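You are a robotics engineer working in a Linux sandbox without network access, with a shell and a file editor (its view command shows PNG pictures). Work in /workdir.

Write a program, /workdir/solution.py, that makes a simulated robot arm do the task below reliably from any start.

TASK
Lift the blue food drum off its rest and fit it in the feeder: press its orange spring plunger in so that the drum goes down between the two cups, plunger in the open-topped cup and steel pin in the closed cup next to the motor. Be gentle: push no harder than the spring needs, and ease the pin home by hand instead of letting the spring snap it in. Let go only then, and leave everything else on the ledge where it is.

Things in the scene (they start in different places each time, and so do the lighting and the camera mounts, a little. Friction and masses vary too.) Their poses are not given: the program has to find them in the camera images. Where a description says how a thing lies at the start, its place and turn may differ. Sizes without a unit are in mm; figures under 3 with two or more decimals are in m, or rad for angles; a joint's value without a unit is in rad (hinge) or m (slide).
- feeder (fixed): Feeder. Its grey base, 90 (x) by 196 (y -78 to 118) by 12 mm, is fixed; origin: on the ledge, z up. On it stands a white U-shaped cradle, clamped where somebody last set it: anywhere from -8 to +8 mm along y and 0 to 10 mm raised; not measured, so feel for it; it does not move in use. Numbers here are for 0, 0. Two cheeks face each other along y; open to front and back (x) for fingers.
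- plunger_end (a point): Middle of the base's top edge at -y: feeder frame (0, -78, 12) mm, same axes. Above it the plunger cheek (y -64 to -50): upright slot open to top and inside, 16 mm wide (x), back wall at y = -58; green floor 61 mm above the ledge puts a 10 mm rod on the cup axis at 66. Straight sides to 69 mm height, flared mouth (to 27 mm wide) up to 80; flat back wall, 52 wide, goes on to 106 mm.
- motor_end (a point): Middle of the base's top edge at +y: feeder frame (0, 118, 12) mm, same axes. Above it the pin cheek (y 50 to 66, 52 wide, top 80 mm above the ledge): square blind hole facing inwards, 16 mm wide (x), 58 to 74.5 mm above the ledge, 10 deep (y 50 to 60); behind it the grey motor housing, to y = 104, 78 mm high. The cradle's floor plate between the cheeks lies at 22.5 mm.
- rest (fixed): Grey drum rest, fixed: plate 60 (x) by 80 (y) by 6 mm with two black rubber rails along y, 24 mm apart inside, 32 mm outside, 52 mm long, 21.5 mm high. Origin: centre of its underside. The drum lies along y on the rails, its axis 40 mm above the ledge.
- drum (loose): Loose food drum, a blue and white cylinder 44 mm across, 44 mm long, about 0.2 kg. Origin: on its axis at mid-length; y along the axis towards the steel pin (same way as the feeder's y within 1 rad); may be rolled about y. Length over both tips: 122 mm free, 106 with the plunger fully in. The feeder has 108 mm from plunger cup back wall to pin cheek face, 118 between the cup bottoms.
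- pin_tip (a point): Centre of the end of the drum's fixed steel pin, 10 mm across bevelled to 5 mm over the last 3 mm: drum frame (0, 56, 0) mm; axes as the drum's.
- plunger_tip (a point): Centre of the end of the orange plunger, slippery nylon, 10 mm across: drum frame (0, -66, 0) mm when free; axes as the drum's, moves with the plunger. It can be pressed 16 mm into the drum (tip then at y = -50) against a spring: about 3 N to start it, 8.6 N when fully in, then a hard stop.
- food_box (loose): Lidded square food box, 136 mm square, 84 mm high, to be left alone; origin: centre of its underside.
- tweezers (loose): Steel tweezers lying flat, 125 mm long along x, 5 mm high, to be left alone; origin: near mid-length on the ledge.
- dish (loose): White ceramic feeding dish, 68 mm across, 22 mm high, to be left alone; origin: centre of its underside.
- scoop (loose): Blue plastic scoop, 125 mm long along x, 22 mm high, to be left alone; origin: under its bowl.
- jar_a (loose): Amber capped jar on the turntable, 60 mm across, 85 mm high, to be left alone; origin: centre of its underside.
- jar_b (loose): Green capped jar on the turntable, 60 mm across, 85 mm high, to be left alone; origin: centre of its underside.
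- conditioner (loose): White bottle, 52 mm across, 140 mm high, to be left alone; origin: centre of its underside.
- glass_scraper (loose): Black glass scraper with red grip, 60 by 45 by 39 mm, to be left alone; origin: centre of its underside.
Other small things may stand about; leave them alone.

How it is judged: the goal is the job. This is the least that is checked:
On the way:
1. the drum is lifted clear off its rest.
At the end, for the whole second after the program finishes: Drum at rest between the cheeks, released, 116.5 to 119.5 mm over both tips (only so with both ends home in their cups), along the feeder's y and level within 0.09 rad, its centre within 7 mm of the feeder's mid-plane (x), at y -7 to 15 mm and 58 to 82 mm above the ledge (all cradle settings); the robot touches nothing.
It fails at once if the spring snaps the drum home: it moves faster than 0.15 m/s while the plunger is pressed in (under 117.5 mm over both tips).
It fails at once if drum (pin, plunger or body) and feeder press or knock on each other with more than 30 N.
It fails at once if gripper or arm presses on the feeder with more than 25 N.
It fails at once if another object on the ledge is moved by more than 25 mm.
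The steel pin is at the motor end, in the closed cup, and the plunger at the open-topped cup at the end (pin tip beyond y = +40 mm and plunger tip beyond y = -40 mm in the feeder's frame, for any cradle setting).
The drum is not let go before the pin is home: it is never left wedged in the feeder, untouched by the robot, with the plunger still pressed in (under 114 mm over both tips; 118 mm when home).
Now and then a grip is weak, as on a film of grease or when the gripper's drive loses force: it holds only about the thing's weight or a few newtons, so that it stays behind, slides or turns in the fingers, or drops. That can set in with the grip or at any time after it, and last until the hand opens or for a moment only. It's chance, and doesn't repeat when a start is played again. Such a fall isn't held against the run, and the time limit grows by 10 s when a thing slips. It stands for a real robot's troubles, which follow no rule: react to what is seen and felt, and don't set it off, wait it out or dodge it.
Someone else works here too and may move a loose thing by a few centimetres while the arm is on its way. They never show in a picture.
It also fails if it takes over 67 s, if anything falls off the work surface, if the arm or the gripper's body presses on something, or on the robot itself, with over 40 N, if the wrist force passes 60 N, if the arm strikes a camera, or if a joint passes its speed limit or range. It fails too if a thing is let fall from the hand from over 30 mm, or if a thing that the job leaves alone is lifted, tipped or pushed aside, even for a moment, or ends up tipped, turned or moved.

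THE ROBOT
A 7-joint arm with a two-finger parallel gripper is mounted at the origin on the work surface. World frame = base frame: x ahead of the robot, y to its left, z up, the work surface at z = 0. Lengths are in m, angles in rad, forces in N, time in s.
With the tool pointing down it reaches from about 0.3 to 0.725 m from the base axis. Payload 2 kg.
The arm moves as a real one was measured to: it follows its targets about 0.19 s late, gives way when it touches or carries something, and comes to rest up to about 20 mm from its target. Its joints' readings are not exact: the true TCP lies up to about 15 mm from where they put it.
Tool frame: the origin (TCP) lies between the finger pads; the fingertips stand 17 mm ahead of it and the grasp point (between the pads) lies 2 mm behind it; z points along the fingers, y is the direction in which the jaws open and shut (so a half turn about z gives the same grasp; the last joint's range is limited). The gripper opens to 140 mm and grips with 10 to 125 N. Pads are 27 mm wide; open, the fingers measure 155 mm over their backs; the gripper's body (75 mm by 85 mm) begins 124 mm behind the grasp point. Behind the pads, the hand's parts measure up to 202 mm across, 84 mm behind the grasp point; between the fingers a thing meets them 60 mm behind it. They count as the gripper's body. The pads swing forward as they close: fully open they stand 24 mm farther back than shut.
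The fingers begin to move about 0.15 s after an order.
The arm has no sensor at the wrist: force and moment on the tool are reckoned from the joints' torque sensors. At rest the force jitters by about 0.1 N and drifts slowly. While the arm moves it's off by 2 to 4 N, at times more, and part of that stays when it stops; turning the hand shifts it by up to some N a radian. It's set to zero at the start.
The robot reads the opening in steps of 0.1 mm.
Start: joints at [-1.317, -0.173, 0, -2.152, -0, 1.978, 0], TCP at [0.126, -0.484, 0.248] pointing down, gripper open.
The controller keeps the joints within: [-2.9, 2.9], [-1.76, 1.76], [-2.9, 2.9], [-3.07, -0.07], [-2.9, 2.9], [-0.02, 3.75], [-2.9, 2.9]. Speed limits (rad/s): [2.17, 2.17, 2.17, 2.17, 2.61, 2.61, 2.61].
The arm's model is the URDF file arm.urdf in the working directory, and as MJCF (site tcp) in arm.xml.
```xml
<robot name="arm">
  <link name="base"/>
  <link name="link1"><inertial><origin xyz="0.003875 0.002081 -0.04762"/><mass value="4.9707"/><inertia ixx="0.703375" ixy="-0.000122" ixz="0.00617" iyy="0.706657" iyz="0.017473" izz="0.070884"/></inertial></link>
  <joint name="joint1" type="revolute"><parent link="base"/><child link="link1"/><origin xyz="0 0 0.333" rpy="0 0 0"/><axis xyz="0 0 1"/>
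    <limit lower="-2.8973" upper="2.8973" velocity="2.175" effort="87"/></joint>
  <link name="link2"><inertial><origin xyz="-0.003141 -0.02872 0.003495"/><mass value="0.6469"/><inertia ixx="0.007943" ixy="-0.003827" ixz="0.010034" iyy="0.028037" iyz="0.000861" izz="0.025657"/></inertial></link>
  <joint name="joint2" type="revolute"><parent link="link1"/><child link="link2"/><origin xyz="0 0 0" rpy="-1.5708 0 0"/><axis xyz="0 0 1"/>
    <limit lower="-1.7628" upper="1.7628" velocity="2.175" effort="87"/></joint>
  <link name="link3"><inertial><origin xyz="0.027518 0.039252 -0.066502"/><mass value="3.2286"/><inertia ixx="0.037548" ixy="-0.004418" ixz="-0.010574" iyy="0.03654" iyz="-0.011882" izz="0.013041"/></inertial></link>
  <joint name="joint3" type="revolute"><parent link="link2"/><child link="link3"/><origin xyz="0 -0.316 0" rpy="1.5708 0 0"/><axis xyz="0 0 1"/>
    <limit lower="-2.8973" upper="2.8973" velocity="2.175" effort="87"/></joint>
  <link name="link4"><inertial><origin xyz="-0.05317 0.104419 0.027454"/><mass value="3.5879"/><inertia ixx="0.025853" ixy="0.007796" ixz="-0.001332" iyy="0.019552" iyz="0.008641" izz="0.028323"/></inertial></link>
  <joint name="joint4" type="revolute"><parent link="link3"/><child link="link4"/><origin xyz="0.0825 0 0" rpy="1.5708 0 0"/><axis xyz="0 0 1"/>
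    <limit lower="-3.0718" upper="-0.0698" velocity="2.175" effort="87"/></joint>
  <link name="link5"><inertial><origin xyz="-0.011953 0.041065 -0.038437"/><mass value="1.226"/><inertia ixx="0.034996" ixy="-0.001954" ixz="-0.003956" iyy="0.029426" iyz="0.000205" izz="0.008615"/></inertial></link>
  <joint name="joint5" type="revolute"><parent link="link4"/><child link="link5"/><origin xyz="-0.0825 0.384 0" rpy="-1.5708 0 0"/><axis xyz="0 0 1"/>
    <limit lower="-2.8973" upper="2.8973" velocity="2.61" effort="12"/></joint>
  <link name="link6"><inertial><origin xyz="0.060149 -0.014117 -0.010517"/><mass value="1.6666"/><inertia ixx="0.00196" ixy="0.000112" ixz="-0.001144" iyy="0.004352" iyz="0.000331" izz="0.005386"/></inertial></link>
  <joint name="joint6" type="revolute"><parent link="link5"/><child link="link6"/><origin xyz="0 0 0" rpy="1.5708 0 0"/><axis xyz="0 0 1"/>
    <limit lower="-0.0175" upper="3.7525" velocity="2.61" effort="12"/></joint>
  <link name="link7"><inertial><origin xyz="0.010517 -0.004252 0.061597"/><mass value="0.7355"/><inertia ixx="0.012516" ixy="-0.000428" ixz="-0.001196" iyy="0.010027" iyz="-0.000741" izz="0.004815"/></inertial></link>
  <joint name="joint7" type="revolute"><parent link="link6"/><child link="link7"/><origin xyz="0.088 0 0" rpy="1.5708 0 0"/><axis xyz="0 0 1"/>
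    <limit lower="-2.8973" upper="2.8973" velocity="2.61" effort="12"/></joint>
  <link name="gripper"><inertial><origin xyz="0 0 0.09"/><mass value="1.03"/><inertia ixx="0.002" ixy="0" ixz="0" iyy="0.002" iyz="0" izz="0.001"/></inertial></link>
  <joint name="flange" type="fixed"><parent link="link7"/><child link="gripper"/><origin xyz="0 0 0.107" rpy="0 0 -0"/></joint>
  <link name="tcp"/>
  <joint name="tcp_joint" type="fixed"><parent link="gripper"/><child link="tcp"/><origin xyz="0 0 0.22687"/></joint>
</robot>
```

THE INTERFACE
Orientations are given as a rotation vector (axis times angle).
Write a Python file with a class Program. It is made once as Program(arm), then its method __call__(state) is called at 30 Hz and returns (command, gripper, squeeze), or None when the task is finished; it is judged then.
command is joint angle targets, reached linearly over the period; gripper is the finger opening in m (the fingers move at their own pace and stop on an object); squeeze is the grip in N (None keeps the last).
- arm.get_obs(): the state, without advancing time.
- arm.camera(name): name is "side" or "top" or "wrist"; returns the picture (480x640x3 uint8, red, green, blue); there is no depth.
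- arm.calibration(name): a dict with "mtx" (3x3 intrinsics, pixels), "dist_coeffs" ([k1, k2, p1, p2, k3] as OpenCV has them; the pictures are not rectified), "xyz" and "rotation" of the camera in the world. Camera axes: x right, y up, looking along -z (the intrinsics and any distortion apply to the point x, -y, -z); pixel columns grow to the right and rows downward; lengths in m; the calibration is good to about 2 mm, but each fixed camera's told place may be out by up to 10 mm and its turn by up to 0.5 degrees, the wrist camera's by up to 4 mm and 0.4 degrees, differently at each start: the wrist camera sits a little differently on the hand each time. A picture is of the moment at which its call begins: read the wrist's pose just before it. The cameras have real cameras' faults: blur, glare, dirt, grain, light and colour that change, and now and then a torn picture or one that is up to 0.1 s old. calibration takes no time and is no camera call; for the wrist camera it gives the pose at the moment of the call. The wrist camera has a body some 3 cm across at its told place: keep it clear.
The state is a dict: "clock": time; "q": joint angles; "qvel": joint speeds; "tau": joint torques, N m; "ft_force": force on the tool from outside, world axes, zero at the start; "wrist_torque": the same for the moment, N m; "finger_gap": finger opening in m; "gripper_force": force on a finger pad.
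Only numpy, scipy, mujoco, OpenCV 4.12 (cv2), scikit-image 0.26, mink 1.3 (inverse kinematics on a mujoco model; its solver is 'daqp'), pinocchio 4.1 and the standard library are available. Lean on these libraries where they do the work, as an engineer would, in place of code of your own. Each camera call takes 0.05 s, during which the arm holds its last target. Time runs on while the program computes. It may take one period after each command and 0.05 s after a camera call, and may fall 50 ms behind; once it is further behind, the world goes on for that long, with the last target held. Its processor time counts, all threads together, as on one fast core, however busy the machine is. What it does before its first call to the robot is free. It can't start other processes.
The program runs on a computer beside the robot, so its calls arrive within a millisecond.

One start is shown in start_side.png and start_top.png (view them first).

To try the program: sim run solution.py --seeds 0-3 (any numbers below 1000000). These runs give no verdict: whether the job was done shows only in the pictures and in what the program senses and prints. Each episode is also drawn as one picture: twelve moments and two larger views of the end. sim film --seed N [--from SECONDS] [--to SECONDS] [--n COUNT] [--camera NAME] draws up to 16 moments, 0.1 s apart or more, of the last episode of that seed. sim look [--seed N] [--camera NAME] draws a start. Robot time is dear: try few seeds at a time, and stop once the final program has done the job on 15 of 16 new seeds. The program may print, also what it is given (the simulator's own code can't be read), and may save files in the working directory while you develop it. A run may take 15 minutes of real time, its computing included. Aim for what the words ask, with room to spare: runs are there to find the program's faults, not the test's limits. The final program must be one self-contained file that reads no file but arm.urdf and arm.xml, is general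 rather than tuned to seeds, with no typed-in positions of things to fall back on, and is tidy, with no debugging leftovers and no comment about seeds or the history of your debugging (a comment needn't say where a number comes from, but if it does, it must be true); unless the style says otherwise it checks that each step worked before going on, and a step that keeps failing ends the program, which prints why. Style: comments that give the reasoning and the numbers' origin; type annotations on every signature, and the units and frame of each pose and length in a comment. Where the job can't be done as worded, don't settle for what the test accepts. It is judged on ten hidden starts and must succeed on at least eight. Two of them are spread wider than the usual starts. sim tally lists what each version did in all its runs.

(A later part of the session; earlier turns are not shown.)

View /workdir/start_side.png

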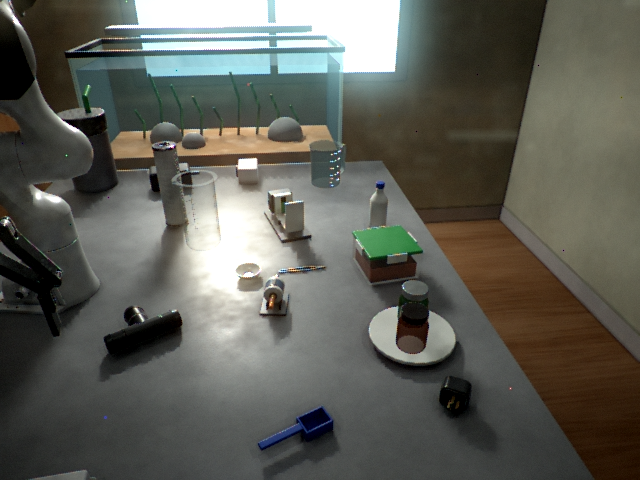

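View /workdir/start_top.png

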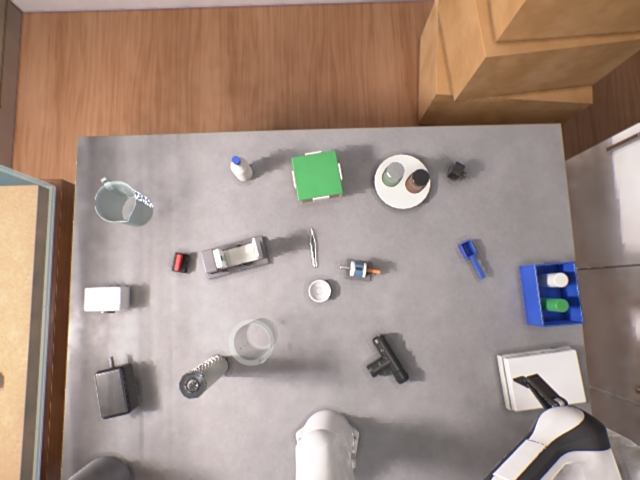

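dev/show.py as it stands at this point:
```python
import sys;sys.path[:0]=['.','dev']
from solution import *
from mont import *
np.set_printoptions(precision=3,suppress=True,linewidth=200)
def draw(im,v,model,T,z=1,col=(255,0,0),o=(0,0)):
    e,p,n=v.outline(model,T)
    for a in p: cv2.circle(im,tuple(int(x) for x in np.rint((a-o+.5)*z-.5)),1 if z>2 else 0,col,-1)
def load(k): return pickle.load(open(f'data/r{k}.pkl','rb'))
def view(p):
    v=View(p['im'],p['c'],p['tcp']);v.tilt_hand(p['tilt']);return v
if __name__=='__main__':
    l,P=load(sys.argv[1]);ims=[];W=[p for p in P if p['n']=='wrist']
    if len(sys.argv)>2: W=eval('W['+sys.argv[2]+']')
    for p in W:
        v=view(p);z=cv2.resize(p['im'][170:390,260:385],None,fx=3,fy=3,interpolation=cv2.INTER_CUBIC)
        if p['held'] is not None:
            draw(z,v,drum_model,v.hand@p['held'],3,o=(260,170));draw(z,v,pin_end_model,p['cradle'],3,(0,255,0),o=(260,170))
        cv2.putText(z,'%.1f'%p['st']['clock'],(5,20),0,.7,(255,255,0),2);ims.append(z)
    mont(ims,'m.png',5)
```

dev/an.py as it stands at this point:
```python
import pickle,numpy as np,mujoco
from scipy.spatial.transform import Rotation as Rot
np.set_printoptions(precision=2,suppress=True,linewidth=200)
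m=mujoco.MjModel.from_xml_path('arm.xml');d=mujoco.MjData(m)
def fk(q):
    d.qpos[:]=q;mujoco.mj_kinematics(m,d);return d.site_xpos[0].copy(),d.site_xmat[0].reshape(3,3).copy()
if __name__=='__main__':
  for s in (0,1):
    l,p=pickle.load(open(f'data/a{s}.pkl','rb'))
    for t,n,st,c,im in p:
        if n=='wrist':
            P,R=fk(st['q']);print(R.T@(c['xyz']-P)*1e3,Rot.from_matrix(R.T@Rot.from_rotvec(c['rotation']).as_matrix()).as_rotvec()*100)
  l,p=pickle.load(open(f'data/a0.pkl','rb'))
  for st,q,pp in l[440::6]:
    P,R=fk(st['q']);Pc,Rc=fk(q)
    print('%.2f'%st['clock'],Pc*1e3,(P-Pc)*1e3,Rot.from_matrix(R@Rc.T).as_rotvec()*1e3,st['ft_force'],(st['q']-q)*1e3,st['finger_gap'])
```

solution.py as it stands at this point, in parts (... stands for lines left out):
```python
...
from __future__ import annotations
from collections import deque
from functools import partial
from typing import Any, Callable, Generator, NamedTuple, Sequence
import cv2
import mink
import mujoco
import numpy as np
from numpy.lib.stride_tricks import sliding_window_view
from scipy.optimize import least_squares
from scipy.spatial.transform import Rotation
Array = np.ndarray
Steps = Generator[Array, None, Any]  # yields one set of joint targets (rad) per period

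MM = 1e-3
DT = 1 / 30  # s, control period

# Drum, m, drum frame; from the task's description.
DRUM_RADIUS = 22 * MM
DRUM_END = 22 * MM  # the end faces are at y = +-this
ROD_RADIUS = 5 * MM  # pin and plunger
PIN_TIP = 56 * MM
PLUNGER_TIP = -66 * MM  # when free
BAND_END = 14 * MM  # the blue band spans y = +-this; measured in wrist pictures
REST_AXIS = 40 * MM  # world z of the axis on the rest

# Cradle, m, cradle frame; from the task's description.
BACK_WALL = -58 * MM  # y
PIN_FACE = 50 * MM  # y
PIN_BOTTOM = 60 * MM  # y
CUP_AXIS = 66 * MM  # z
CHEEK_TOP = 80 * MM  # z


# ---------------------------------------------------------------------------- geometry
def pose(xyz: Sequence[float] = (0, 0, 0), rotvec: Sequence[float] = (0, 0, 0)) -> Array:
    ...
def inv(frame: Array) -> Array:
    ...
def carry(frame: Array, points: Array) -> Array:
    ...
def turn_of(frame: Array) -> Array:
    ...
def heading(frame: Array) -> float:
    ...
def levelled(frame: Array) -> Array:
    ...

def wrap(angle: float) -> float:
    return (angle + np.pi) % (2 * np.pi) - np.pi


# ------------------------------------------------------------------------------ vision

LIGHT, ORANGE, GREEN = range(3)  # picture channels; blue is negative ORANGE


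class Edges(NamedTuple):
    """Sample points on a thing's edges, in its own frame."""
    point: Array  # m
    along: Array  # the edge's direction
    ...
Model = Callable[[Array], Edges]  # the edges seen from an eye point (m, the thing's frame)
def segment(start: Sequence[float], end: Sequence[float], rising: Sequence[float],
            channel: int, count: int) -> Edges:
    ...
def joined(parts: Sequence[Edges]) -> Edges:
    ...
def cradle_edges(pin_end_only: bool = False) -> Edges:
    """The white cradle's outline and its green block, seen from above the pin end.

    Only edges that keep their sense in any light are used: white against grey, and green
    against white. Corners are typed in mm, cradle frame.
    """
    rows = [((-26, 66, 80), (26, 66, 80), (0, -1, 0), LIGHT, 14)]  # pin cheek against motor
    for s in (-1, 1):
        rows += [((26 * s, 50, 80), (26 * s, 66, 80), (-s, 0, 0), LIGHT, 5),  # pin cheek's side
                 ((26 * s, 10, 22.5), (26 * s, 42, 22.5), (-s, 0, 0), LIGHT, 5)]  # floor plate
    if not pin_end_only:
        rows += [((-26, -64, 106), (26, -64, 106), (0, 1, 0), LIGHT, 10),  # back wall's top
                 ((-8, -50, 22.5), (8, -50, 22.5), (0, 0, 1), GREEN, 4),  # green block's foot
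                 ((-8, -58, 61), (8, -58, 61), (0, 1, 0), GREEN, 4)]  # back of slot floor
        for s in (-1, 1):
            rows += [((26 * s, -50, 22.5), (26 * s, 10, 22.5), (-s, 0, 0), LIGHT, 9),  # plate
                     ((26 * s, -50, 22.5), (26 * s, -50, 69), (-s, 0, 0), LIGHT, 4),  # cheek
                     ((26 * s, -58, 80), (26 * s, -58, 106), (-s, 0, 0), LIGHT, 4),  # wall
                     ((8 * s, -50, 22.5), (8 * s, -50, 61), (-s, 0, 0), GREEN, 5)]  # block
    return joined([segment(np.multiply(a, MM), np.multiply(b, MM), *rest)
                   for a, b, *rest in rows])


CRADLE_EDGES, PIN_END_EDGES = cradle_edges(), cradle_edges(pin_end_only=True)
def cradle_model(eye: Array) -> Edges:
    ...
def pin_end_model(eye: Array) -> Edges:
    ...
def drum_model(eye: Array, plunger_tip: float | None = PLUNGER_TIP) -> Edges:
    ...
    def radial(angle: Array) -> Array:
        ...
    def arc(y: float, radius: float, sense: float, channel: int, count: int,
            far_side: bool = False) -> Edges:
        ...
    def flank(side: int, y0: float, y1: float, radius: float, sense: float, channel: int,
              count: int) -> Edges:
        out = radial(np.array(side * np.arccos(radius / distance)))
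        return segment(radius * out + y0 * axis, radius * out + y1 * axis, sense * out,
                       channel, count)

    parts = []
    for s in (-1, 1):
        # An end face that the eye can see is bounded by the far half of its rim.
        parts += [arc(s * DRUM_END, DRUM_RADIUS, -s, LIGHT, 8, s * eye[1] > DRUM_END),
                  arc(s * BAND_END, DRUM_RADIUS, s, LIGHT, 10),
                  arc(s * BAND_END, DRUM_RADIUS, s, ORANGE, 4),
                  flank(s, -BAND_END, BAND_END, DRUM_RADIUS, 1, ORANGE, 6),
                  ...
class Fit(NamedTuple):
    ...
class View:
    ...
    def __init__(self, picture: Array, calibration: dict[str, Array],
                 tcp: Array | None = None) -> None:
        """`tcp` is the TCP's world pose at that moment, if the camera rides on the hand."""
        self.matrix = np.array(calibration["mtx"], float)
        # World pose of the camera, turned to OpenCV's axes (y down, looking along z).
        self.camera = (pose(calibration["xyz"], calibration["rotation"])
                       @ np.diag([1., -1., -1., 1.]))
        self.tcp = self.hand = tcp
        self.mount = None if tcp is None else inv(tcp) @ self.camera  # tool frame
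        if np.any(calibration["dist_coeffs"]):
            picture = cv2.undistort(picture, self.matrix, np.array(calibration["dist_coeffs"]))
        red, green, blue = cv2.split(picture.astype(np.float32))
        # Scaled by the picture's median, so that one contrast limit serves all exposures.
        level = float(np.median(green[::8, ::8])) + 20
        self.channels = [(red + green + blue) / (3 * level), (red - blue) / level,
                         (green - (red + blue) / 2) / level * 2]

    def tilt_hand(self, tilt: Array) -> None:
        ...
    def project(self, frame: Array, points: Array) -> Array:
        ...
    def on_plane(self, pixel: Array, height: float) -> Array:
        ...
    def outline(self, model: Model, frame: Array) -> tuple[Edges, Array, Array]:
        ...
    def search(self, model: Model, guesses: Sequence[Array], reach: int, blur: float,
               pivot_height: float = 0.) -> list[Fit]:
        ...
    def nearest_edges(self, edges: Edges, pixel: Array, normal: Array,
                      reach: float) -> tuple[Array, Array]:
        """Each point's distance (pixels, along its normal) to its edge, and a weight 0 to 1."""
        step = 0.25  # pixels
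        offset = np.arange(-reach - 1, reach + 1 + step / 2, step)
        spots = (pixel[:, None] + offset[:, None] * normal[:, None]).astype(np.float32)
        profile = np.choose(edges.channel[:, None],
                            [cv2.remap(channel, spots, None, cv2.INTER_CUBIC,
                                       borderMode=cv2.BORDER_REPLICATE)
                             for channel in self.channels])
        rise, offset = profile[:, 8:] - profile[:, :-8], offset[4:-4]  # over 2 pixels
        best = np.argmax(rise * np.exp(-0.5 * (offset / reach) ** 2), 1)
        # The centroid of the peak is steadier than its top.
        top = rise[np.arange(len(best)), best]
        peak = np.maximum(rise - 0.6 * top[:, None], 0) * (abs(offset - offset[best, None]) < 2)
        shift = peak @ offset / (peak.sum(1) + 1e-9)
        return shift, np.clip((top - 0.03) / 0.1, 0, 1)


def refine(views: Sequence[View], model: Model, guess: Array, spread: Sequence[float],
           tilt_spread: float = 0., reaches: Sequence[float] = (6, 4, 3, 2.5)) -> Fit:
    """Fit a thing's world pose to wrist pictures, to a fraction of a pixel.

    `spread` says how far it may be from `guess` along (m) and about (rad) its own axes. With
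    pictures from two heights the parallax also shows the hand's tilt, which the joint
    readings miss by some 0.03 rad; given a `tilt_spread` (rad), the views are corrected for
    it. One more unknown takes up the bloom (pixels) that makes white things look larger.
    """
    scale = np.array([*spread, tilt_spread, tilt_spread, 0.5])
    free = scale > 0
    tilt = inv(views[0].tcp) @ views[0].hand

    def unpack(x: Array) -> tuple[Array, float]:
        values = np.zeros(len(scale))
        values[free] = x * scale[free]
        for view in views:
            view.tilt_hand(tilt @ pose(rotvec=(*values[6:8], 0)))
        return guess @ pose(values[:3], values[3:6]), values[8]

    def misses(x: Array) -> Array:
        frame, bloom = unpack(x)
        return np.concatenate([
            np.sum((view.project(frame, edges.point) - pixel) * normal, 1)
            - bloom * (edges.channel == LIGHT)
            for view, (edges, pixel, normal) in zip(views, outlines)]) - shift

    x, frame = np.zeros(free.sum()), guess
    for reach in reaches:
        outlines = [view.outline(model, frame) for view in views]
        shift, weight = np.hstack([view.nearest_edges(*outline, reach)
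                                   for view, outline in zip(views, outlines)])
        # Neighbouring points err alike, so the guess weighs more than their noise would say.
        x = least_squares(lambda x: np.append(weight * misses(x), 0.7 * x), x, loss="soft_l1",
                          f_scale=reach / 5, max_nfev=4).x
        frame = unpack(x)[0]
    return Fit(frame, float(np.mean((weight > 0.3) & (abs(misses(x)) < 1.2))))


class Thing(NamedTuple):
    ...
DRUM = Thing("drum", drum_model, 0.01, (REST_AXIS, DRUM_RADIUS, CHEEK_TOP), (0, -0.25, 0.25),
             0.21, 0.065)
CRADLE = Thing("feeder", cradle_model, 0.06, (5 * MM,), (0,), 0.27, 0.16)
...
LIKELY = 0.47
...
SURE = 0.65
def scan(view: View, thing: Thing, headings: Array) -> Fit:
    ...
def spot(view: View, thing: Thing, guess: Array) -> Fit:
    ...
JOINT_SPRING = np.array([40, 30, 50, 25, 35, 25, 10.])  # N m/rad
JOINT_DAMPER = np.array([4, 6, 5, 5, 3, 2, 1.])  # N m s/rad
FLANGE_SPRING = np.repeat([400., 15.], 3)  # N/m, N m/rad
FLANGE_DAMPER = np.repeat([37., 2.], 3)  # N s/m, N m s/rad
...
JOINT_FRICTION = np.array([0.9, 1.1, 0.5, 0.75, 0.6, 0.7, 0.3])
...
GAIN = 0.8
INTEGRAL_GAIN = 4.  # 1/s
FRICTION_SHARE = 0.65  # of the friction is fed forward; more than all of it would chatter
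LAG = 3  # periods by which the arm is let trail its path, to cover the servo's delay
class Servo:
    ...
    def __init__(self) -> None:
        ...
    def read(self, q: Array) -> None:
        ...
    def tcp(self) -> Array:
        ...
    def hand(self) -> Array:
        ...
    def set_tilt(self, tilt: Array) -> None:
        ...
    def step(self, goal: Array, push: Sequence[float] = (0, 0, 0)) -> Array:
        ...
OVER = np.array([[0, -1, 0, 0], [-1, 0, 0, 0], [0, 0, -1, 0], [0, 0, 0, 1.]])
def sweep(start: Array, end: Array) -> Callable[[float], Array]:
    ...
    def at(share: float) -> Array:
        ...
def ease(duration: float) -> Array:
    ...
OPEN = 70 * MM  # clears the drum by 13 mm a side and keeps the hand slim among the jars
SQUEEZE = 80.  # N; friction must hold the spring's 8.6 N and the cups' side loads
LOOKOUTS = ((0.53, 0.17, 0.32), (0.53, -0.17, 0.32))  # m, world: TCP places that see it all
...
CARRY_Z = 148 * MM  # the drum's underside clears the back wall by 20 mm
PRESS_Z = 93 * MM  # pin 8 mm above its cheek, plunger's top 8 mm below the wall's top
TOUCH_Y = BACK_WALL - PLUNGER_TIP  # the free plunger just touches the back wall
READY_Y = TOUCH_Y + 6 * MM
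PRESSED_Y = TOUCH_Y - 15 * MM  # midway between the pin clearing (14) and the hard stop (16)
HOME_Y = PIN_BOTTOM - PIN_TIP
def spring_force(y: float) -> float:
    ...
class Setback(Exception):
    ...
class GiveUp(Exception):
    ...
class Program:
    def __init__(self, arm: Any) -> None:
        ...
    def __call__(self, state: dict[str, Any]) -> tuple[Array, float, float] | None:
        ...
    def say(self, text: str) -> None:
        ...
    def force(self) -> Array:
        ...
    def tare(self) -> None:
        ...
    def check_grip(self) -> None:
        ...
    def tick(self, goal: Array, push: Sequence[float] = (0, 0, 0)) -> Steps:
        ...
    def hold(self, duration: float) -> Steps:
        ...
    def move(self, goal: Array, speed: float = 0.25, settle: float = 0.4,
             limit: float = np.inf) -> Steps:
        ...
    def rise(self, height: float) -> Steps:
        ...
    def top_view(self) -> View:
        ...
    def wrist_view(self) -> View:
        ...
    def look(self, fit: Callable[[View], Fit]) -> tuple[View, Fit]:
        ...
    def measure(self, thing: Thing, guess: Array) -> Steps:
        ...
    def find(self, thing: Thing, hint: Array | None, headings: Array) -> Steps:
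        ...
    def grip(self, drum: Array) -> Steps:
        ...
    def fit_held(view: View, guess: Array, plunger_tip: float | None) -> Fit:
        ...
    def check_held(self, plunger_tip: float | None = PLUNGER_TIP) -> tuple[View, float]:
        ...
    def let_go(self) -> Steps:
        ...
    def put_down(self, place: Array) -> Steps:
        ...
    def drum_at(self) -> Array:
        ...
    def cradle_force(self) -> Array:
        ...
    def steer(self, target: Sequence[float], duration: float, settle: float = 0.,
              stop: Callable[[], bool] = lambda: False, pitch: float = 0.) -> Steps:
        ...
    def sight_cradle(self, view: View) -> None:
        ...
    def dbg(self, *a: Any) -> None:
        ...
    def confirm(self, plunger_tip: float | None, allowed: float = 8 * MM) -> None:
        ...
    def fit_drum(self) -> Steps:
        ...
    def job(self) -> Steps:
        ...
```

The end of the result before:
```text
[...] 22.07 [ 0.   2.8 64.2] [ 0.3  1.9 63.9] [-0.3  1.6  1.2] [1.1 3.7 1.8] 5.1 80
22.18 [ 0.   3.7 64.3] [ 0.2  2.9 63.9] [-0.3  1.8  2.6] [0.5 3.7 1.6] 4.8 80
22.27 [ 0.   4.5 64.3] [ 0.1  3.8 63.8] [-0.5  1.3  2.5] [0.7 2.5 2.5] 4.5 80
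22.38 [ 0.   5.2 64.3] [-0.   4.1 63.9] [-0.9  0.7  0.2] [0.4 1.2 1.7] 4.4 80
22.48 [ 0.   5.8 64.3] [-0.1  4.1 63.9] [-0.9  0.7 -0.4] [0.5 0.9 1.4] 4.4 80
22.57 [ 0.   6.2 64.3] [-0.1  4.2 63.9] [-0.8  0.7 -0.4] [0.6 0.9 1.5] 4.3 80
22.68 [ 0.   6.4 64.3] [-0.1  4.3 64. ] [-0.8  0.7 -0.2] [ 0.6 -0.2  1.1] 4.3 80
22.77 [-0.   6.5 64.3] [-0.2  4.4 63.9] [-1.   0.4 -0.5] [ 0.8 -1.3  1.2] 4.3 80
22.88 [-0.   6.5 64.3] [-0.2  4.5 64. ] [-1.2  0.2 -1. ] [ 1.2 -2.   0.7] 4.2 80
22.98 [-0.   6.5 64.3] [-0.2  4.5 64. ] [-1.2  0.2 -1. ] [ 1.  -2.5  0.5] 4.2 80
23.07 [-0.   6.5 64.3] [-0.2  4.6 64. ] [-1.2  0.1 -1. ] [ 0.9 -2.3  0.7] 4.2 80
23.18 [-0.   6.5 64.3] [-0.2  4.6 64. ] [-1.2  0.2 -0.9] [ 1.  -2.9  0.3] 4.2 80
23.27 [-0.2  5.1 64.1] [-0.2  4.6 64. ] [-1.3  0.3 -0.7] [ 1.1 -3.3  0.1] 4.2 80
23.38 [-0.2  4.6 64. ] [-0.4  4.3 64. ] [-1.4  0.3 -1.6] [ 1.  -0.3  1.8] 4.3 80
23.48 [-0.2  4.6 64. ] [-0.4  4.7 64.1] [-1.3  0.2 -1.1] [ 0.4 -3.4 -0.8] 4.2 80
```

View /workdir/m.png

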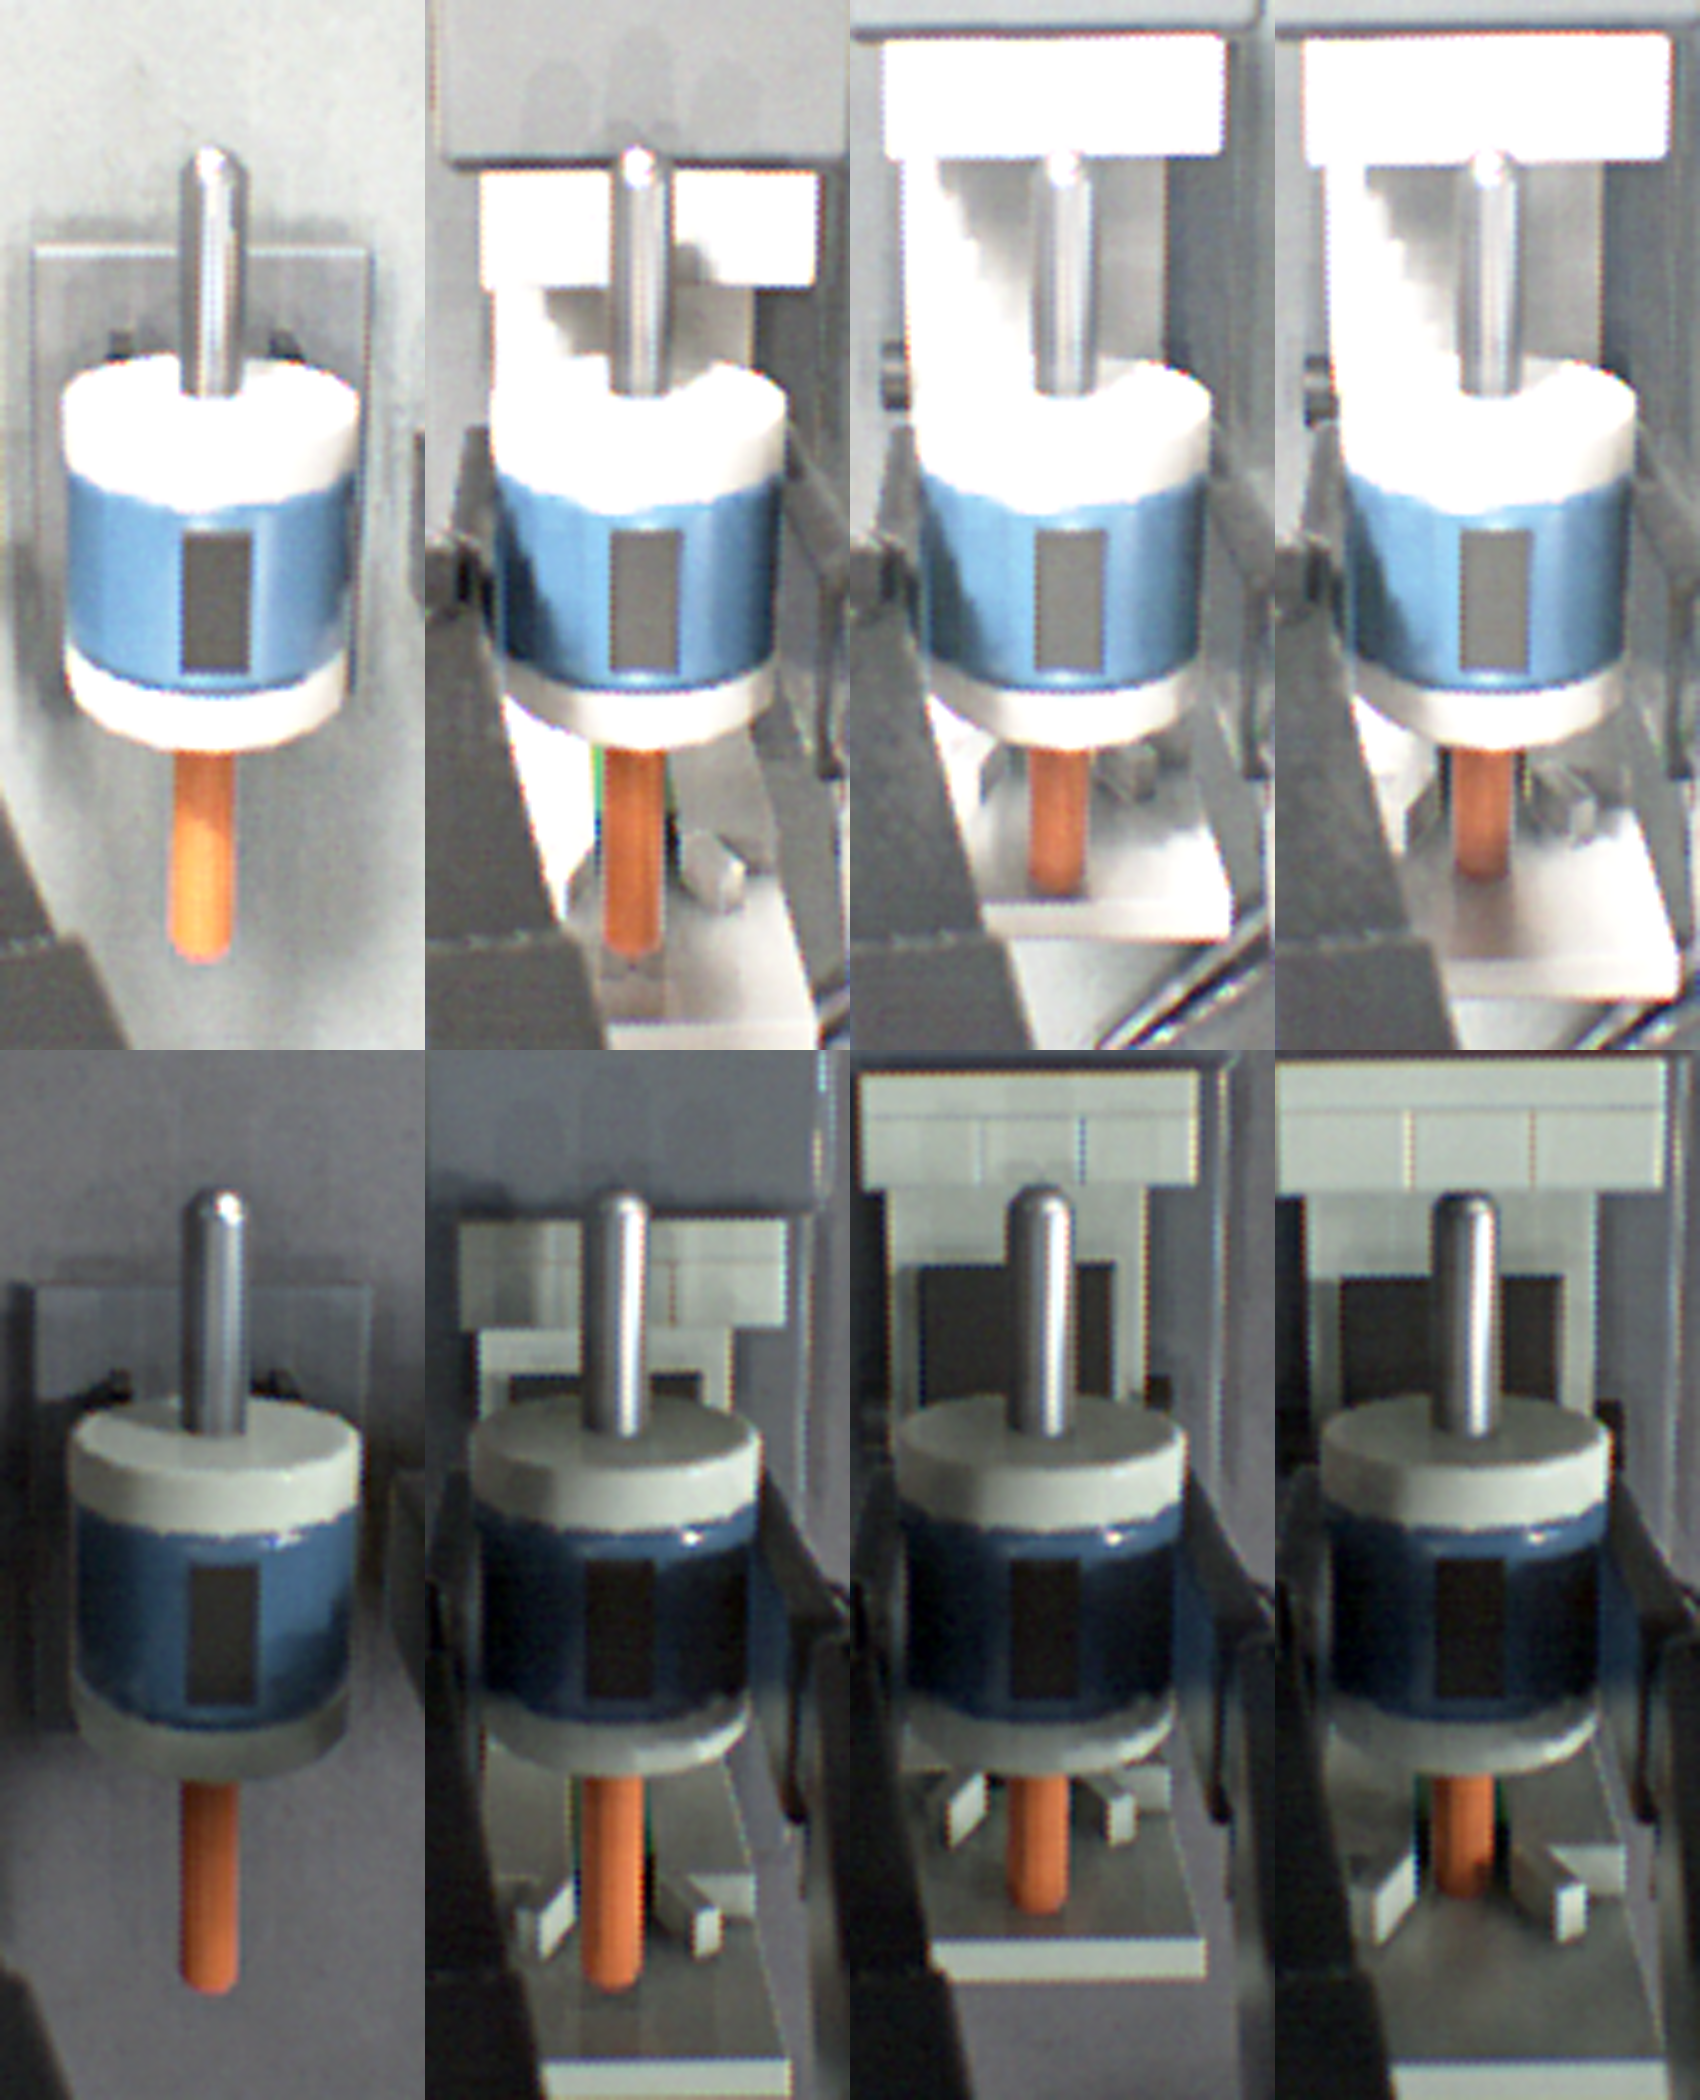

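```bash
cd /workdir; cat > dev/cal2.py <<'E'
from show import *
import solution as S
sys.path.append('dev');from an import fk
np.set_printoptions(precision=2,suppress=True,linewidth=200)
def T(q): p,R=fk(q);M=np.eye(4);M[:3,:3]=R;M[:3,3]=p;return M
sets=[]
for k in (36380,13927):
    l,P=load(k);W=[view(p) for p in P if p['n']=='wrist'];sets.append((W[2:5],W[:2]))
for s in (0,1):
    l,p=pickle.load(open(f'data/a{s}.pkl','rb'));V=[View(x[4],x[3],T(x[2]['q'])) for x in p];sets.append((V[3:6],V[6:8]))
G=[((.62,-.18,.04,-.08),(.513,.174,.008,-.31)),((.625,.218,.04,-.3),(.508,-.158,.005,.34))]*2
def resid(v,model,f):
    e,p,n=v.outline(model,f);return v.nearest_edges(e,p,n,2.5)
for (D,C),(gd,gc) in zip(sets,G):
    for V,th,g,groups in((D,DRUM,gd,[8,10,4,6,3,3,10]*2+[6]),(C,CRADLE,gc,[14,5,5,5,5,10,4,4]+[9,4,4,5]*2)):
        for v in V:v.tilt_hand(np.eye(4))
        f=spot(V[-1],th,pose(g[:3],(0,0,g[3])))
        f=refine(V,th.model,levelled(f.pose),(.01,.01,.01,0,0,.05),.03,(6,6,4,3,2.5))
        print(th.name,f.pose[:3,3]*1e3,f.support,turn_of(inv(V[0].tcp)@V[0].hand)*1e3)
        for v in V:
            s,w=resid(v,th.model,f.pose);g=refine([v],th.model,f.pose,(.01,.01,.01,0,0,.05))
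            print('   ',np.array([np.median(x) for x in np.split(s,np.cumsum(groups)[:-1])]),(inv(f.pose)@g.pose)[:3,3]*1e3)
E
python dev/cal2.py
```

```text
drum [ 621.17 -179.42   39.48] 0.8900709219858156 [ 10.82 -28.57  -0.  ]
    [-0.27 -0.28 -1.26 -0.39 -0.45 -0.42 -0.16 -0.39 -1.24 -0.79 -0.49 -0.64 -0.14  0.01 -0.58] [ 0.16 -1.47 -4.3 ]
    [ 0.8  -1.16 -2.   -0.52 -0.9  -0.59 -0.21 -1.33 -0.21  0.08  1.23  0.04  0.14 -0.05  0.07] [ 0.12  0.33 -0.92]
    [-0.02 -0.13 -0.5  -0.21 -0.58 -0.64  0.04 -0.63 -1.24 -1.16  0.06 -0.41 -0.26 -0.01 -1.06] [-0.05 -0.51 -0.43]
feeder [512.19 175.59   9.64] 1.0 [-20.84 -23.52   0.  ]
    [-0.6  -0.11 -0.53 -1.26 -0.38 -0.81  0.15  0.58 -0.55 -0.49 -0.35  0.89 -0.62 -0.75 -0.96  0.67] [ 0.32 -0.03  0.01]
    [-0.68 -0.72 -1.02 -0.9   0.   -0.79  0.33  1.09 -1.02 -0.69 -0.22  0.62 -0.33 -0.6  -1.16  0.71] [-0.17 -0.03 -0.21]
drum [624.84 219.21  38.08] 0.9042553191489362 [-20.76 -22.69   0.  ]
    [ 0.44 -0.05 -0.45 -1.17 -0.11 -0.31 -0.09 -0.14 -0.13 -0.6  -0.04 -0.56 -0.19  0.19  0.09] [ 0.62 -0.89 -3.16]
    [ 0.17  0.56  0.68  0.05 -1.32 -1.21  0.74 -0.06 -0.46  0.36  0.65 -0.    0.15  0.68 -0.37] [-0.2   0.06  0.96]
    [ 0.01 -0.21 -0.25 -0.49 -1.3  -0.94  0.98 -0.74 -0.03 -0.2  -0.26 -0.68 -2.4   0.41 -0.01] [-0.01  0.27  0.4 ]
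feeder [ 507.83 -156.19    4.28] 0.90625 [  6.98 -31.41   0.  ]
    [-0.12 -0.06 -0.01 -0.62 -0.07 -0.19  0.85  1.84 -0.23 -0.46  1.28  0.4  -0.04 -0.2  -0.45 -0.03] [ 0.13 -0.18 -0.57]
    [-0.3  -0.35 -0.41 -0.42  0.   -0.53 -0.55  1.6  -0.4  -0.57 -0.02  1.06  0.05 -0.53 -0.61 -0.25] [-0.04 -0.03 -0.19]
drum [ 621.67 -179.93   37.31] 0.925531914893617 [ 15.57 -29.93   0.  ]
    [-0.01 -0.52 -1.44 -0.15 -0.49 -0.37 -0.26 -0.73 -0.87 -0.71 -0.39 -0.48 -0.27 -0.07 -0.39] [ 0.15 -0.64 -3.15]
    [ 0.13 -0.59 -1.3  -0.36 -0.73 -0.39 -0.15 -0.95 -0.71 -0.7   0.07 -0.63 -0.34 -0.   -0.76] [ 0.13 -0.23 -1.02]
    [-0.   -0.49 -1.84 -0.05 -1.05 -0.72 -0.09 -1.07 -0.79 -0.57 -0.03 -0.82 -0.64 -0.1  -0.91] [-0.12  0.27  0.9 ]
feeder [514.84 175.61   8.86] 0.96875 [-11.4  -30.63   0.  ]
    [-0.68 -0.6  -0.65 -0.97 -0.38 -1.06  0.11  1.47 -0.45 -0.5  -0.51  0.7  -0.55 -0.67 -0.63  0.66] [0.07 0.18 1.19]
    [-0.7  -0.84 -0.71 -0.96 -0.2  -0.7   0.05  1.23 -0.72 -0.58 -0.46  0.63 -0.54 -0.58 -0.63  0.51] [-0.06  0.04 -0.15]
drum [625.65 219.46  36.8 ] 0.9290780141843972 [-16.36 -24.33   0.  ]
    [ 0.14  0.11 -0.27 -1.04 -0.63 -0.45  0.22 -0.23 -0.3  -0.03  0.5  -0.24  0.01  0.31  0.05] [ 0.46 -0.61 -2.31]
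    [ 0.16  0.05 -0.13 -0.62 -0.8  -0.71  0.49 -0.2  -0.17  0.37  0.3  -0.05  0.08  0.15 -0.12] [-0.06  0.13  0.45]
    [ 0.34  0.07 -0.41  0.38 -1.05 -0.67  0.67 -0.52 -0.26 -0.3  -0.08 -0.37 -0.01  0.18 -0.12] [-0.21  0.23  0.59]
feeder [ 511.26 -154.86    3.52] 0.890625 [ 18.98 -33.49  -0.  ]
    [-0.22 -0.5   0.02 -0.11 -0.27 -0.14  0.98  1.62 -0.18 -0.68  0.92 -0.33 -0.   -0.15  0.09 -0.07] [-0.18 -0.02 -0.35]
    [-0.23 -0.5   0.14 -0.06 -0.67 -0.32  1.07  1.59 -0.03 -0.29  1.37 -1.01 -0.48 -0.44 -0.31 -0.18] [ 0.13 -0.17 -0.36]
```

```bash
cd /workdir; python - <<'E'
s=open('dev/part1.py').read()
s=s.replace(''',  # green block's foot
                 ((-8, -58, 61), (8, -58, 61), (0, 1, 0), GREEN, 4)]  # back of slot floor''',"]  # green block's foot")
open('dev/part1.py','w').write(s)
s=open('dev/part2.py').read()
s=s.replace("tilt_spread, tilt_spread, 0.5])","tilt_spread, tilt_spread, 0.5, 0.5, 0.5])").replace("values[3:6]), values[8]","values[3:6]), values[8:]").replace("tuple[Array, float]:\n        values","tuple[Array, Array]:\n        values")
s=s.replace("""            np.sum((view.project(frame, edges.point) - pixel) * normal, 1)
            - bloom * (edges.channel == LIGHT)""","""            np.sum((view.project(frame, edges.point) - pixel) * normal, 1) - bloom[edges.channel]""")
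s=s.replace("One more unknown takes up the bloom (pixels) that makes white things look larger.","One more unknown per channel takes up the bloom (pixels) that makes bright things grow.")
open('dev/part2.py','w').write(s)
E
cat dev/part1.py dev/part2.py > solution.py
cat >> dev/cal2.py <<'E'
print('shared fit')
data=[]
groups=np.repeat(np.arange(15),[8,10,4,6,3,3,10]*2+[6])
for (D,C),(g,gc) in zip(sets,G):
    for v in D:v.tilt_hand(np.eye(4))
    f=refine(D,drum_model,levelled(spot(D[-1],DRUM,pose(g[:3],(0,0,g[3]))).pose),(.01,.01,.01,0,0,.05),.03,(6,6,4,3,2.5))
    data.append((D,f.pose,inv(D[0].tcp)@D[0].hand,[(o:=v.outline(drum_model,f.pose),v.nearest_edges(*o,2.5)) for v in D]))
def res(x):
    out=[]
    for i,(D,f,t,O) in enumerate(data):
        y=x[7+i*9:16+i*9];F=f@pose(y[:3]*MM,(0,0,y[3]*.01))
        for v,((e,p,n),(s,w)) in zip(D,O):
            v.tilt_hand(t@pose(rotvec=(y[4]*.01,y[5]*.01,0)));P=e.point.copy();sg=np.sign(P[:,1])
            for gs,k in(((0,7),0),((1,2,8,9),1),((14,),2)): m=np.isin(groups,gs);P[m,1]+=sg[m]*x[k]*MM
            for gs,k in(((3,10),3),((4,5,11,12),4)): m=np.isin(groups,gs);P[m,0::2]*=1+x[k]/22
            b=np.where(e.channel==0,y[6],np.where(np.isin(groups,(6,13,14)),y[7],y[8]))
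            out.append(w*(np.sum((v.project(F,P)-p)*n,1)-b-s))
        out.append(y[6:]*2)
    return np.concatenate(out+[x[:7]*.1])
r=least_squares(res,np.zeros(7+36),loss='soft_l1',f_scale=.5);print('end band tip Rband Rcap',r.x[:5]);print(r.x[7:].reshape(4,9))
print('plunger tip')
for k in (36380,13927):
    l,P=load(k)
    for p in P:
        if p['held'] is None: continue
        v=view(p);F=v.hand@p['held'];ys=np.arange(-72,-44,.1)
        prof=np.mean([cv2.remap(v.channels[1],v.project(F,np.c_[0*ys+x,ys,0*ys+4]*MM)[None].astype('f4'),None,cv2.INTER_CUBIC)[0] for x in(-2,-1,0,1,2)],0)
        d=prof[20:]-prof[:-20];w=np.maximum(d-.6*d.max(),0);print(k,'%.1f'%p['st']['clock'],w@ys[10:-10]/w.sum(),d.max(),(inv(p['cradle'])@F)[1:3,3]*1e3)
E
sed -i 's/\[14,5,5,5,5,10,4,4\]/[14,5,5,5,5,10,4]/' dev/cal2.py; python dev/cal2.py
```

```text
drum [ 621.13 -179.44   39.42] 0.8900709219858156 [ 10.88 -27.88  -0.  ]
    [-0.33 -0.23 -1.18 -0.43 -0.41 -0.38 -0.14 -0.3  -1.29 -0.88 -0.46 -0.67 -0.19  0.   -0.68] [ 0.14 -1.3  -3.44]
    [ 0.78 -1.12 -1.98 -0.57 -0.85 -0.56 -0.2  -1.27 -0.26  0.05  1.26 -0.01  0.12 -0.09  0.01] [ 0.12  0.31 -0.98]
    [-0.02 -0.13 -0.55 -0.26 -0.55 -0.61  0.04 -0.62 -1.22 -1.13  0.11 -0.47 -0.34 -0.05 -1.11] [-0.05 -0.41 -0.25]
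feeder [512.16 175.5   10.08] 1.0 [-20.79 -21.94  -0.  ]
    [-0.48 -0.1  -0.48 -1.21 -0.35 -0.81  0.24 -0.57 -0.49 -0.35  0.88 -0.57 -0.7  -0.92  0.7 ] [ 0.3  -0.09  0.21]
    [-0.64 -0.66 -0.97 -0.88  0.03 -0.63  0.32 -1.02 -0.68 -0.21  0.63 -0.32 -0.59 -1.15  0.72] [-0.16  0.01 -0.24]
drum [624.86 219.2   38.12] 0.8971631205673759 [-20.45 -22.9   -0.  ]
    [ 0.48 -0.1  -0.48 -1.19 -0.07 -0.27 -0.09 -0.17 -0.1  -0.55 -0.03 -0.59 -0.18  0.19  0.15] [ 0.71 -0.96 -3.63]
    [ 0.21  0.54  0.09  0.04 -1.3  -1.24  0.71 -0.08 -0.43  0.46  0.65 -0.03  0.17  0.71 -0.36] [-0.16  0.08  1.2 ]
    [ 0.01 -0.22 -0.18 -0.46 -1.32 -1.    0.91 -0.85 -0.01 -0.17 -0.29 -0.64 -2.36  0.49  0.04] [-0.05  0.27  0.42]
feeder [ 507.81 -156.15    4.85] 0.9456521739130435 [  6.98 -31.41   0.  ]
    [-0.12 -0.02  0.02 -0.62 -0.06 -0.03  0.75 -0.25 -0.47  1.26  0.34 -0.02 -0.19 -0.41 -0.03] [ 0.14 -0.11 -0.58]
    [-0.24 -0.31 -0.38 -0.34  0.04 -0.29  0.54 -0.38 -0.58  0.04  1.12  0.09 -0.51 -0.58 -0.25] [-0.06 -0.03 -0.04]
drum [ 621.64 -179.98   37.17] 0.9290780141843972 [ 15.64 -29.41   0.  ]
    [-0.06 -0.49 -1.39 -0.17 -0.46 -0.36 -0.24 -0.69 -0.93 -0.76 -0.36 -0.54 -0.32 -0.11 -0.46] [ 0.15 -0.67 -3.18]
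    [ 0.08 -0.53 -1.27 -0.37 -0.7  -0.36 -0.14 -0.92 -0.72 -0.72  0.06 -0.65 -0.38 -0.   -0.82] [ 0.13 -0.23 -0.91]
    [-0.03 -0.47 -1.83 -0.08 -1.02 -0.71 -0.08 -1.06 -0.78 -0.58 -0.   -0.89 -0.68 -0.11 -0.99] [-0.12  0.31  0.96]
feeder [514.85 175.65   9.5 ] 1.0 [-11.34 -29.78   0.  ]
    [-0.57 -0.52 -0.63 -0.96 -0.37 -0.97  0.11 -0.42 -0.47 -0.5   0.7  -0.49 -0.65 -0.61  0.69] [0.07 0.18 1.47]
    [-0.66 -0.77 -0.67 -0.9  -0.14 -0.49 -0.01 -0.69 -0.58 -0.48  0.63 -0.5  -0.53 -0.64  0.54] [-0.07  0.07 -0.18]
drum [625.64 219.54  36.96] 0.9290780141843972 [-16.42 -24.6    0.  ]
    [ 0.17  0.08 -0.29 -1.03 -0.59 -0.44  0.22 -0.24 -0.29 -0.02  0.5  -0.24  0.01  0.32  0.07] [ 0.48 -0.63 -2.51]
    [ 0.18  0.03 -0.13 -0.65 -0.8  -0.71  0.49 -0.2  -0.18  0.37  0.3  -0.06  0.08  0.17 -0.09] [-0.06  0.13  0.49]
    [ 0.36  0.06 -0.42  0.35 -1.   -0.67  0.65 -0.5  -0.27 -0.32 -0.07 -0.36  0.02  0.2  -0.1 ] [-0.22  0.22  0.57]
feeder [ 511.03 -154.43    4.02] 0.9402173913043478 [ 18.53 -36.46  -0.  ]
    [-0.28 -0.46  0.02 -0.1  -0.22  0.11  0.7  -0.19 -0.64  0.8  -0.02 -0.03 -0.12  0.15  0.07] [-0.14  0.18  0.02]
    [-0.09 -0.45  0.17 -0.06 -0.66 -0.11  0.86 -0.   -0.27  1.39 -0.98 -0.44 -0.43 -0.29 -0.15] [ 0.13 -0.3  -0.57]
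shared fit
end band tip Rband Rcap [-0.31 -0.57 -0.13 -0.25  0.19]
[[-0.19  1.07  2.61  0.03 -0.01 -0.27  0.16  0.04  0.36]
 [-0.22  1.4   3.43  0.17 -0.1  -0.28 -0.11 -0.6   0.13]
 [-0.29  1.3   3.65  0.02 -0.05 -0.29  0.29  0.08  0.32]
 [-0.61  1.6   4.12  0.17 -0.14 -0.38 -0.09 -0.38  0.09]]
plunger tip
36380 15.1 -66.83050707685726 0.29913017 [14.22 91.9 ]
36380 17.6 -56.14167897678927 0.42077512 [-7.25 92.62]
36380 20.0 -60.1713836792656 0.15533264 [-7.29 78.33]
36380 23.9 -66.68742072574847 0.19545758 [ 6.18 79.58]
13927 14.9 -67.25945143690741 0.72757494 [14.59 92.07]
13927 17.4 -54.663428132485876 0.74098486 [-6.05 93.15]
13927 20.8 -51.18137604840218 0.41040105 [-7.47 64.01]
13927 23.5 -62.711964048998404 0.556584 [ 4.47 64.1 ]
```

```bash
cd /workdir; python - <<'E'
s=open('dev/part1.py').read()
s=s.replace("BAND_END = 14 * MM  # the blue band spans y = +-this; measured in wrist pictures\n","")
s=s.replace("REST_AXIS = 40 * MM  # world z of the axis on the rest\n","""REST_AXIS = 40 * MM  # world z of the axis on the rest
# Where its edges show, as +-y; from a fit to wrist pictures taken at three heights.
BAND_END = 13.4 * MM  # of the blue band
RIM = 21.7 * MM  # of the white end caps
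""").replace("DRUM_END = 22 * MM  # the end faces are at y = +-this\n","").replace("DRUM_END","RIM")
s=s.replace("LIGHT, ORANGE, GREEN = range(3)  # picture channels; blue is negative ORANGE","LIGHT, ORANGE, BLUE, GREEN = range(4)  # picture channels")
s=s.replace("(red - blue) / level,\n                         (green","(red - blue) / level,\n                         (blue - red) / level, (green")
s=s.replace("DRUM_RADIUS, s, ORANGE, 4)","DRUM_RADIUS, -s, BLUE, 4)").replace("DRUM_RADIUS, 1, ORANGE, 6)","DRUM_RADIUS, -1, BLUE, 6)")
open('dev/part1.py','w').write(s)
s=open('dev/part2.py').read()
s=s.replace("0.5, 0.5, 0.5])","*[0.5] * 4])")
open('dev/part2.py','w').write(s)
E
cat dev/part1.py dev/part2.py > solution.py; sed '/^print(.shared/,$d' dev/cal2.py > dev/cal3.py; cat >> dev/cal3.py <<'E'
for k in (36380,13927):
    l,P=load(k);ref=None
    for p in [p for p in P if p['n']=='wrist'][4:-1]:
        v=view(p);g=v.hand@OVER@pose((0,0,.003));pressed=p['st']['clock']>16
        m=partial(drum_model,plunger_tip=None if pressed else PLUNGER_TIP);g=v.search(m,[g],20,1.5)[0].pose
        for sp in (0,.1):
            f=refine([v],m,g,(.005,.005,.005,sp,0,.03));h=inv(v.hand)@f.pose
            print('%.1f %.2f'%(p['st']['clock'],f.support),h[:3,3]*1e3,turn_of(h@OVER)[1].round(3),v.project(f.pose,np.array([[0,13,22],[0,-13,22],[0,-66,5]])*MM)[:,1],end=' | ')
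        print()
s=Servo();q=np.array([.36,.45,0,-1.8,0,2.25,2.])
s.elbow.set_cost([0,0,.1,0,0,0,0])
for r in (.48,.65):
 for q3 in (0,.3,.6,.9,1.2,-.6):
    s.planned.update(q);s.elbow.set_target(np.array([0,0,q3,0,0,0,0]));s.reach.set_target(mink.SE3.from_matrix(pose((r*np.cos(.36),r*np.sin(.36),.04),(0,0,0))@OVER))
    for i in range(50): s.planned.integrate_inplace(mink.solve_ik(s.planned,[s.reach,s.elbow],1.,'daqp',1e-3),1.)
    print(r,s.planned.q,s.planned.data.xpos[4])
E
python dev/cal3.py | sed 's/^    \[.*\] \[/      [/'
```

```text
drum [ 621.03 -178.27   42.23] 0.9219858156028369 [ 10.89 -30.86  -0.  ]
      [ 0.08 -0.48 -0.49]
      [ 0.04  0.17 -0.95]
      [ 0.02 -0.28 -0.2 ]
feeder [512.16 175.5   10.08] 1.0 [-20.79 -21.94  -0.  ]
      [ 0.3  -0.09  0.21]
      [-0.16  0.01 -0.23]
drum [625.13 220.63  41.59] 0.9113475177304965 [-21.21 -25.64  -0.  ]
      [ 0.31 -0.11 -1.08]
      [-0.09  0.15  1.83]
      [-0.11  0.35  0.39]
feeder [ 507.81 -156.15    4.85] 0.9456521739130435 [  6.98 -31.41  -0.  ]
      [ 0.14 -0.11 -0.58]
      [-0.06 -0.03 -0.04]
drum [ 621.46 -178.54   41.12] 0.9539007092198581 [ 15.24 -32.38   0.  ]
      [ 0.11 -0.42 -1.92]
      [0.08 0.05 0.41]
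      [-0.11  0.26  0.62]
feeder [514.85 175.65   9.5 ] 1.0 [-11.34 -29.78   0.  ]
      [0.07 0.18 1.47]
      [-0.07  0.07 -0.19]
drum [625.55 221.32  41.29] 0.9326241134751773 [-17.86 -28.45  -0.  ]
      [ 0.29 -0.29 -0.84]
      [-0.1   0.23  0.91]
      [-0.11  0.08  0.07]
feeder [ 511.03 -154.43    4.02] 0.9402173913043478 [ 18.53 -36.45  -0.  ]
      [-0.14  0.18  0.04]
      [ 0.13 -0.3  -0.57]
10.0 0.94 [-0.15  0.76 -8.3 ] -0.0 [265.92 303.09 356.63] | 10.0 0.95 [-0.67  0.77 -9.13] -0.013 [266.12 303.24 356.07] | 
11.0 0.91 [-0.28  0.17 -8.13] -0.0 [265.59 302.75 356.3 ] | 11.0 0.90 [-0.89  0.23 -9.13] -0.017 [265.9  302.97 355.56] | 
15.1 0.77 [ 0.39  0.19 -7.18] -0.0 [266.1  303.03 356.28] | 15.1 0.79 [-0.49  0.27 -8.67] -0.018 [266.28 303.23 355.64] | 
17.6 0.75 [-0.26  0.2  -8.65] 0.0 [265.89 303.13 356.75] | 17.6 0.76 [-0.6   0.14 -8.13] -0.039 [266.64 303.1  353.95] | 
20.0 0.75 [-0.27  0.25 -8.65] 0.0 [265.88 303.12 356.73] | 20.0 0.77 [-0.76  0.27 -8.43] -0.04 [266.61 303.11 353.94] | 
23.9 0.74 [-0.26  0.23 -9.1 ] 0.0 [266.1  303.43 357.11] | 23.9 0.81 [-0.45  0.15 -8.08] -0.044 [267.02 303.36 353.78] | 
9.8 0.84 [-2.23 -0.23 -7.57] -0.0 [262.46 299.7  353.61] | 9.8 0.85 [-2.14 -0.24 -7.39] 0.003 [262.39 299.63 353.72] | 
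10.8 0.73 [-2.42  3.47 -6.62] 0.0 [261.67 298.75 352.57] | 10.8 0.74 [-2.56  3.49 -6.82] -0.007 [261.81 298.83 352.25] | 
14.9 0.85 [-2.6   3.64 -6.94] -0.0 [261.54 298.69 352.59] | 14.9 0.84 [-2.93  3.66 -7.49] -0.01 [261.72 298.81 352.17] | 
17.4 0.78 [-3.06  3.63 -7.77] 0.0 [261.29 298.63 352.78] | 17.4 0.78 [-3.02  3.64 -7.95] 0.007 [261.14 298.64 353.32] | 
20.8 0.84 [-2.96  3.49 -7.31] -0.0 [261.2  298.45 352.5 ] | 20.8 0.81 [-2.9   3.51 -7.59] 0.015 [260.84 298.39 353.53] | 
23.5 0.80 [-2.96  3.61 -7.72] -0.0 [261.42 298.75 352.86] | 23.5 0.81 [-2.97  3.63 -7.82] 0.002 [261.39 298.76 353.01] | 
0.48 [ 0.36  0.07  0.   -2.46 -0.    2.53  1.93] [0.1  0.04 0.64]
0.48 [ 0.06  0.08  0.3  -2.46 -0.04  2.53  1.96] [0.1  0.03 0.64]
0.48 [-0.25  0.09  0.6  -2.46 -0.09  2.53  1.99] [0.1  0.02 0.64]
0.48 [-0.55  0.12  0.9  -2.46 -0.16  2.53  2.05] [0.11 0.01 0.64]
0.48 [-0.86  0.21  1.2  -2.45 -0.34  2.5   2.17] [ 0.12 -0.02  0.64]
0.48 [ 0.97  0.09 -0.6  -2.46  0.09  2.53  1.87] [0.09 0.05 0.64]
0.65 [ 0.36  0.5  -0.   -1.82 -0.    2.31  1.93] [0.21 0.08 0.57]
0.65 [ 0.09  0.52  0.3  -1.81 -0.2   2.3   2.05] [0.22 0.04 0.57]
0.65 [-0.17  0.59  0.6  -1.8  -0.42  2.26  2.19] [0.24 0.01 0.56]
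0.65 [-0.41  0.73  0.9  -1.78 -0.68  2.16  2.34] [ 0.25 -0.04  0.53]
0.65 [-0.59  0.98  1.2  -1.75 -1.    1.97  2.49] [ 0.27 -0.09  0.48]
0.65 [ 0.89  0.59 -0.6  -1.8   0.41  2.26  1.67] [0.18 0.15 0.56]
```

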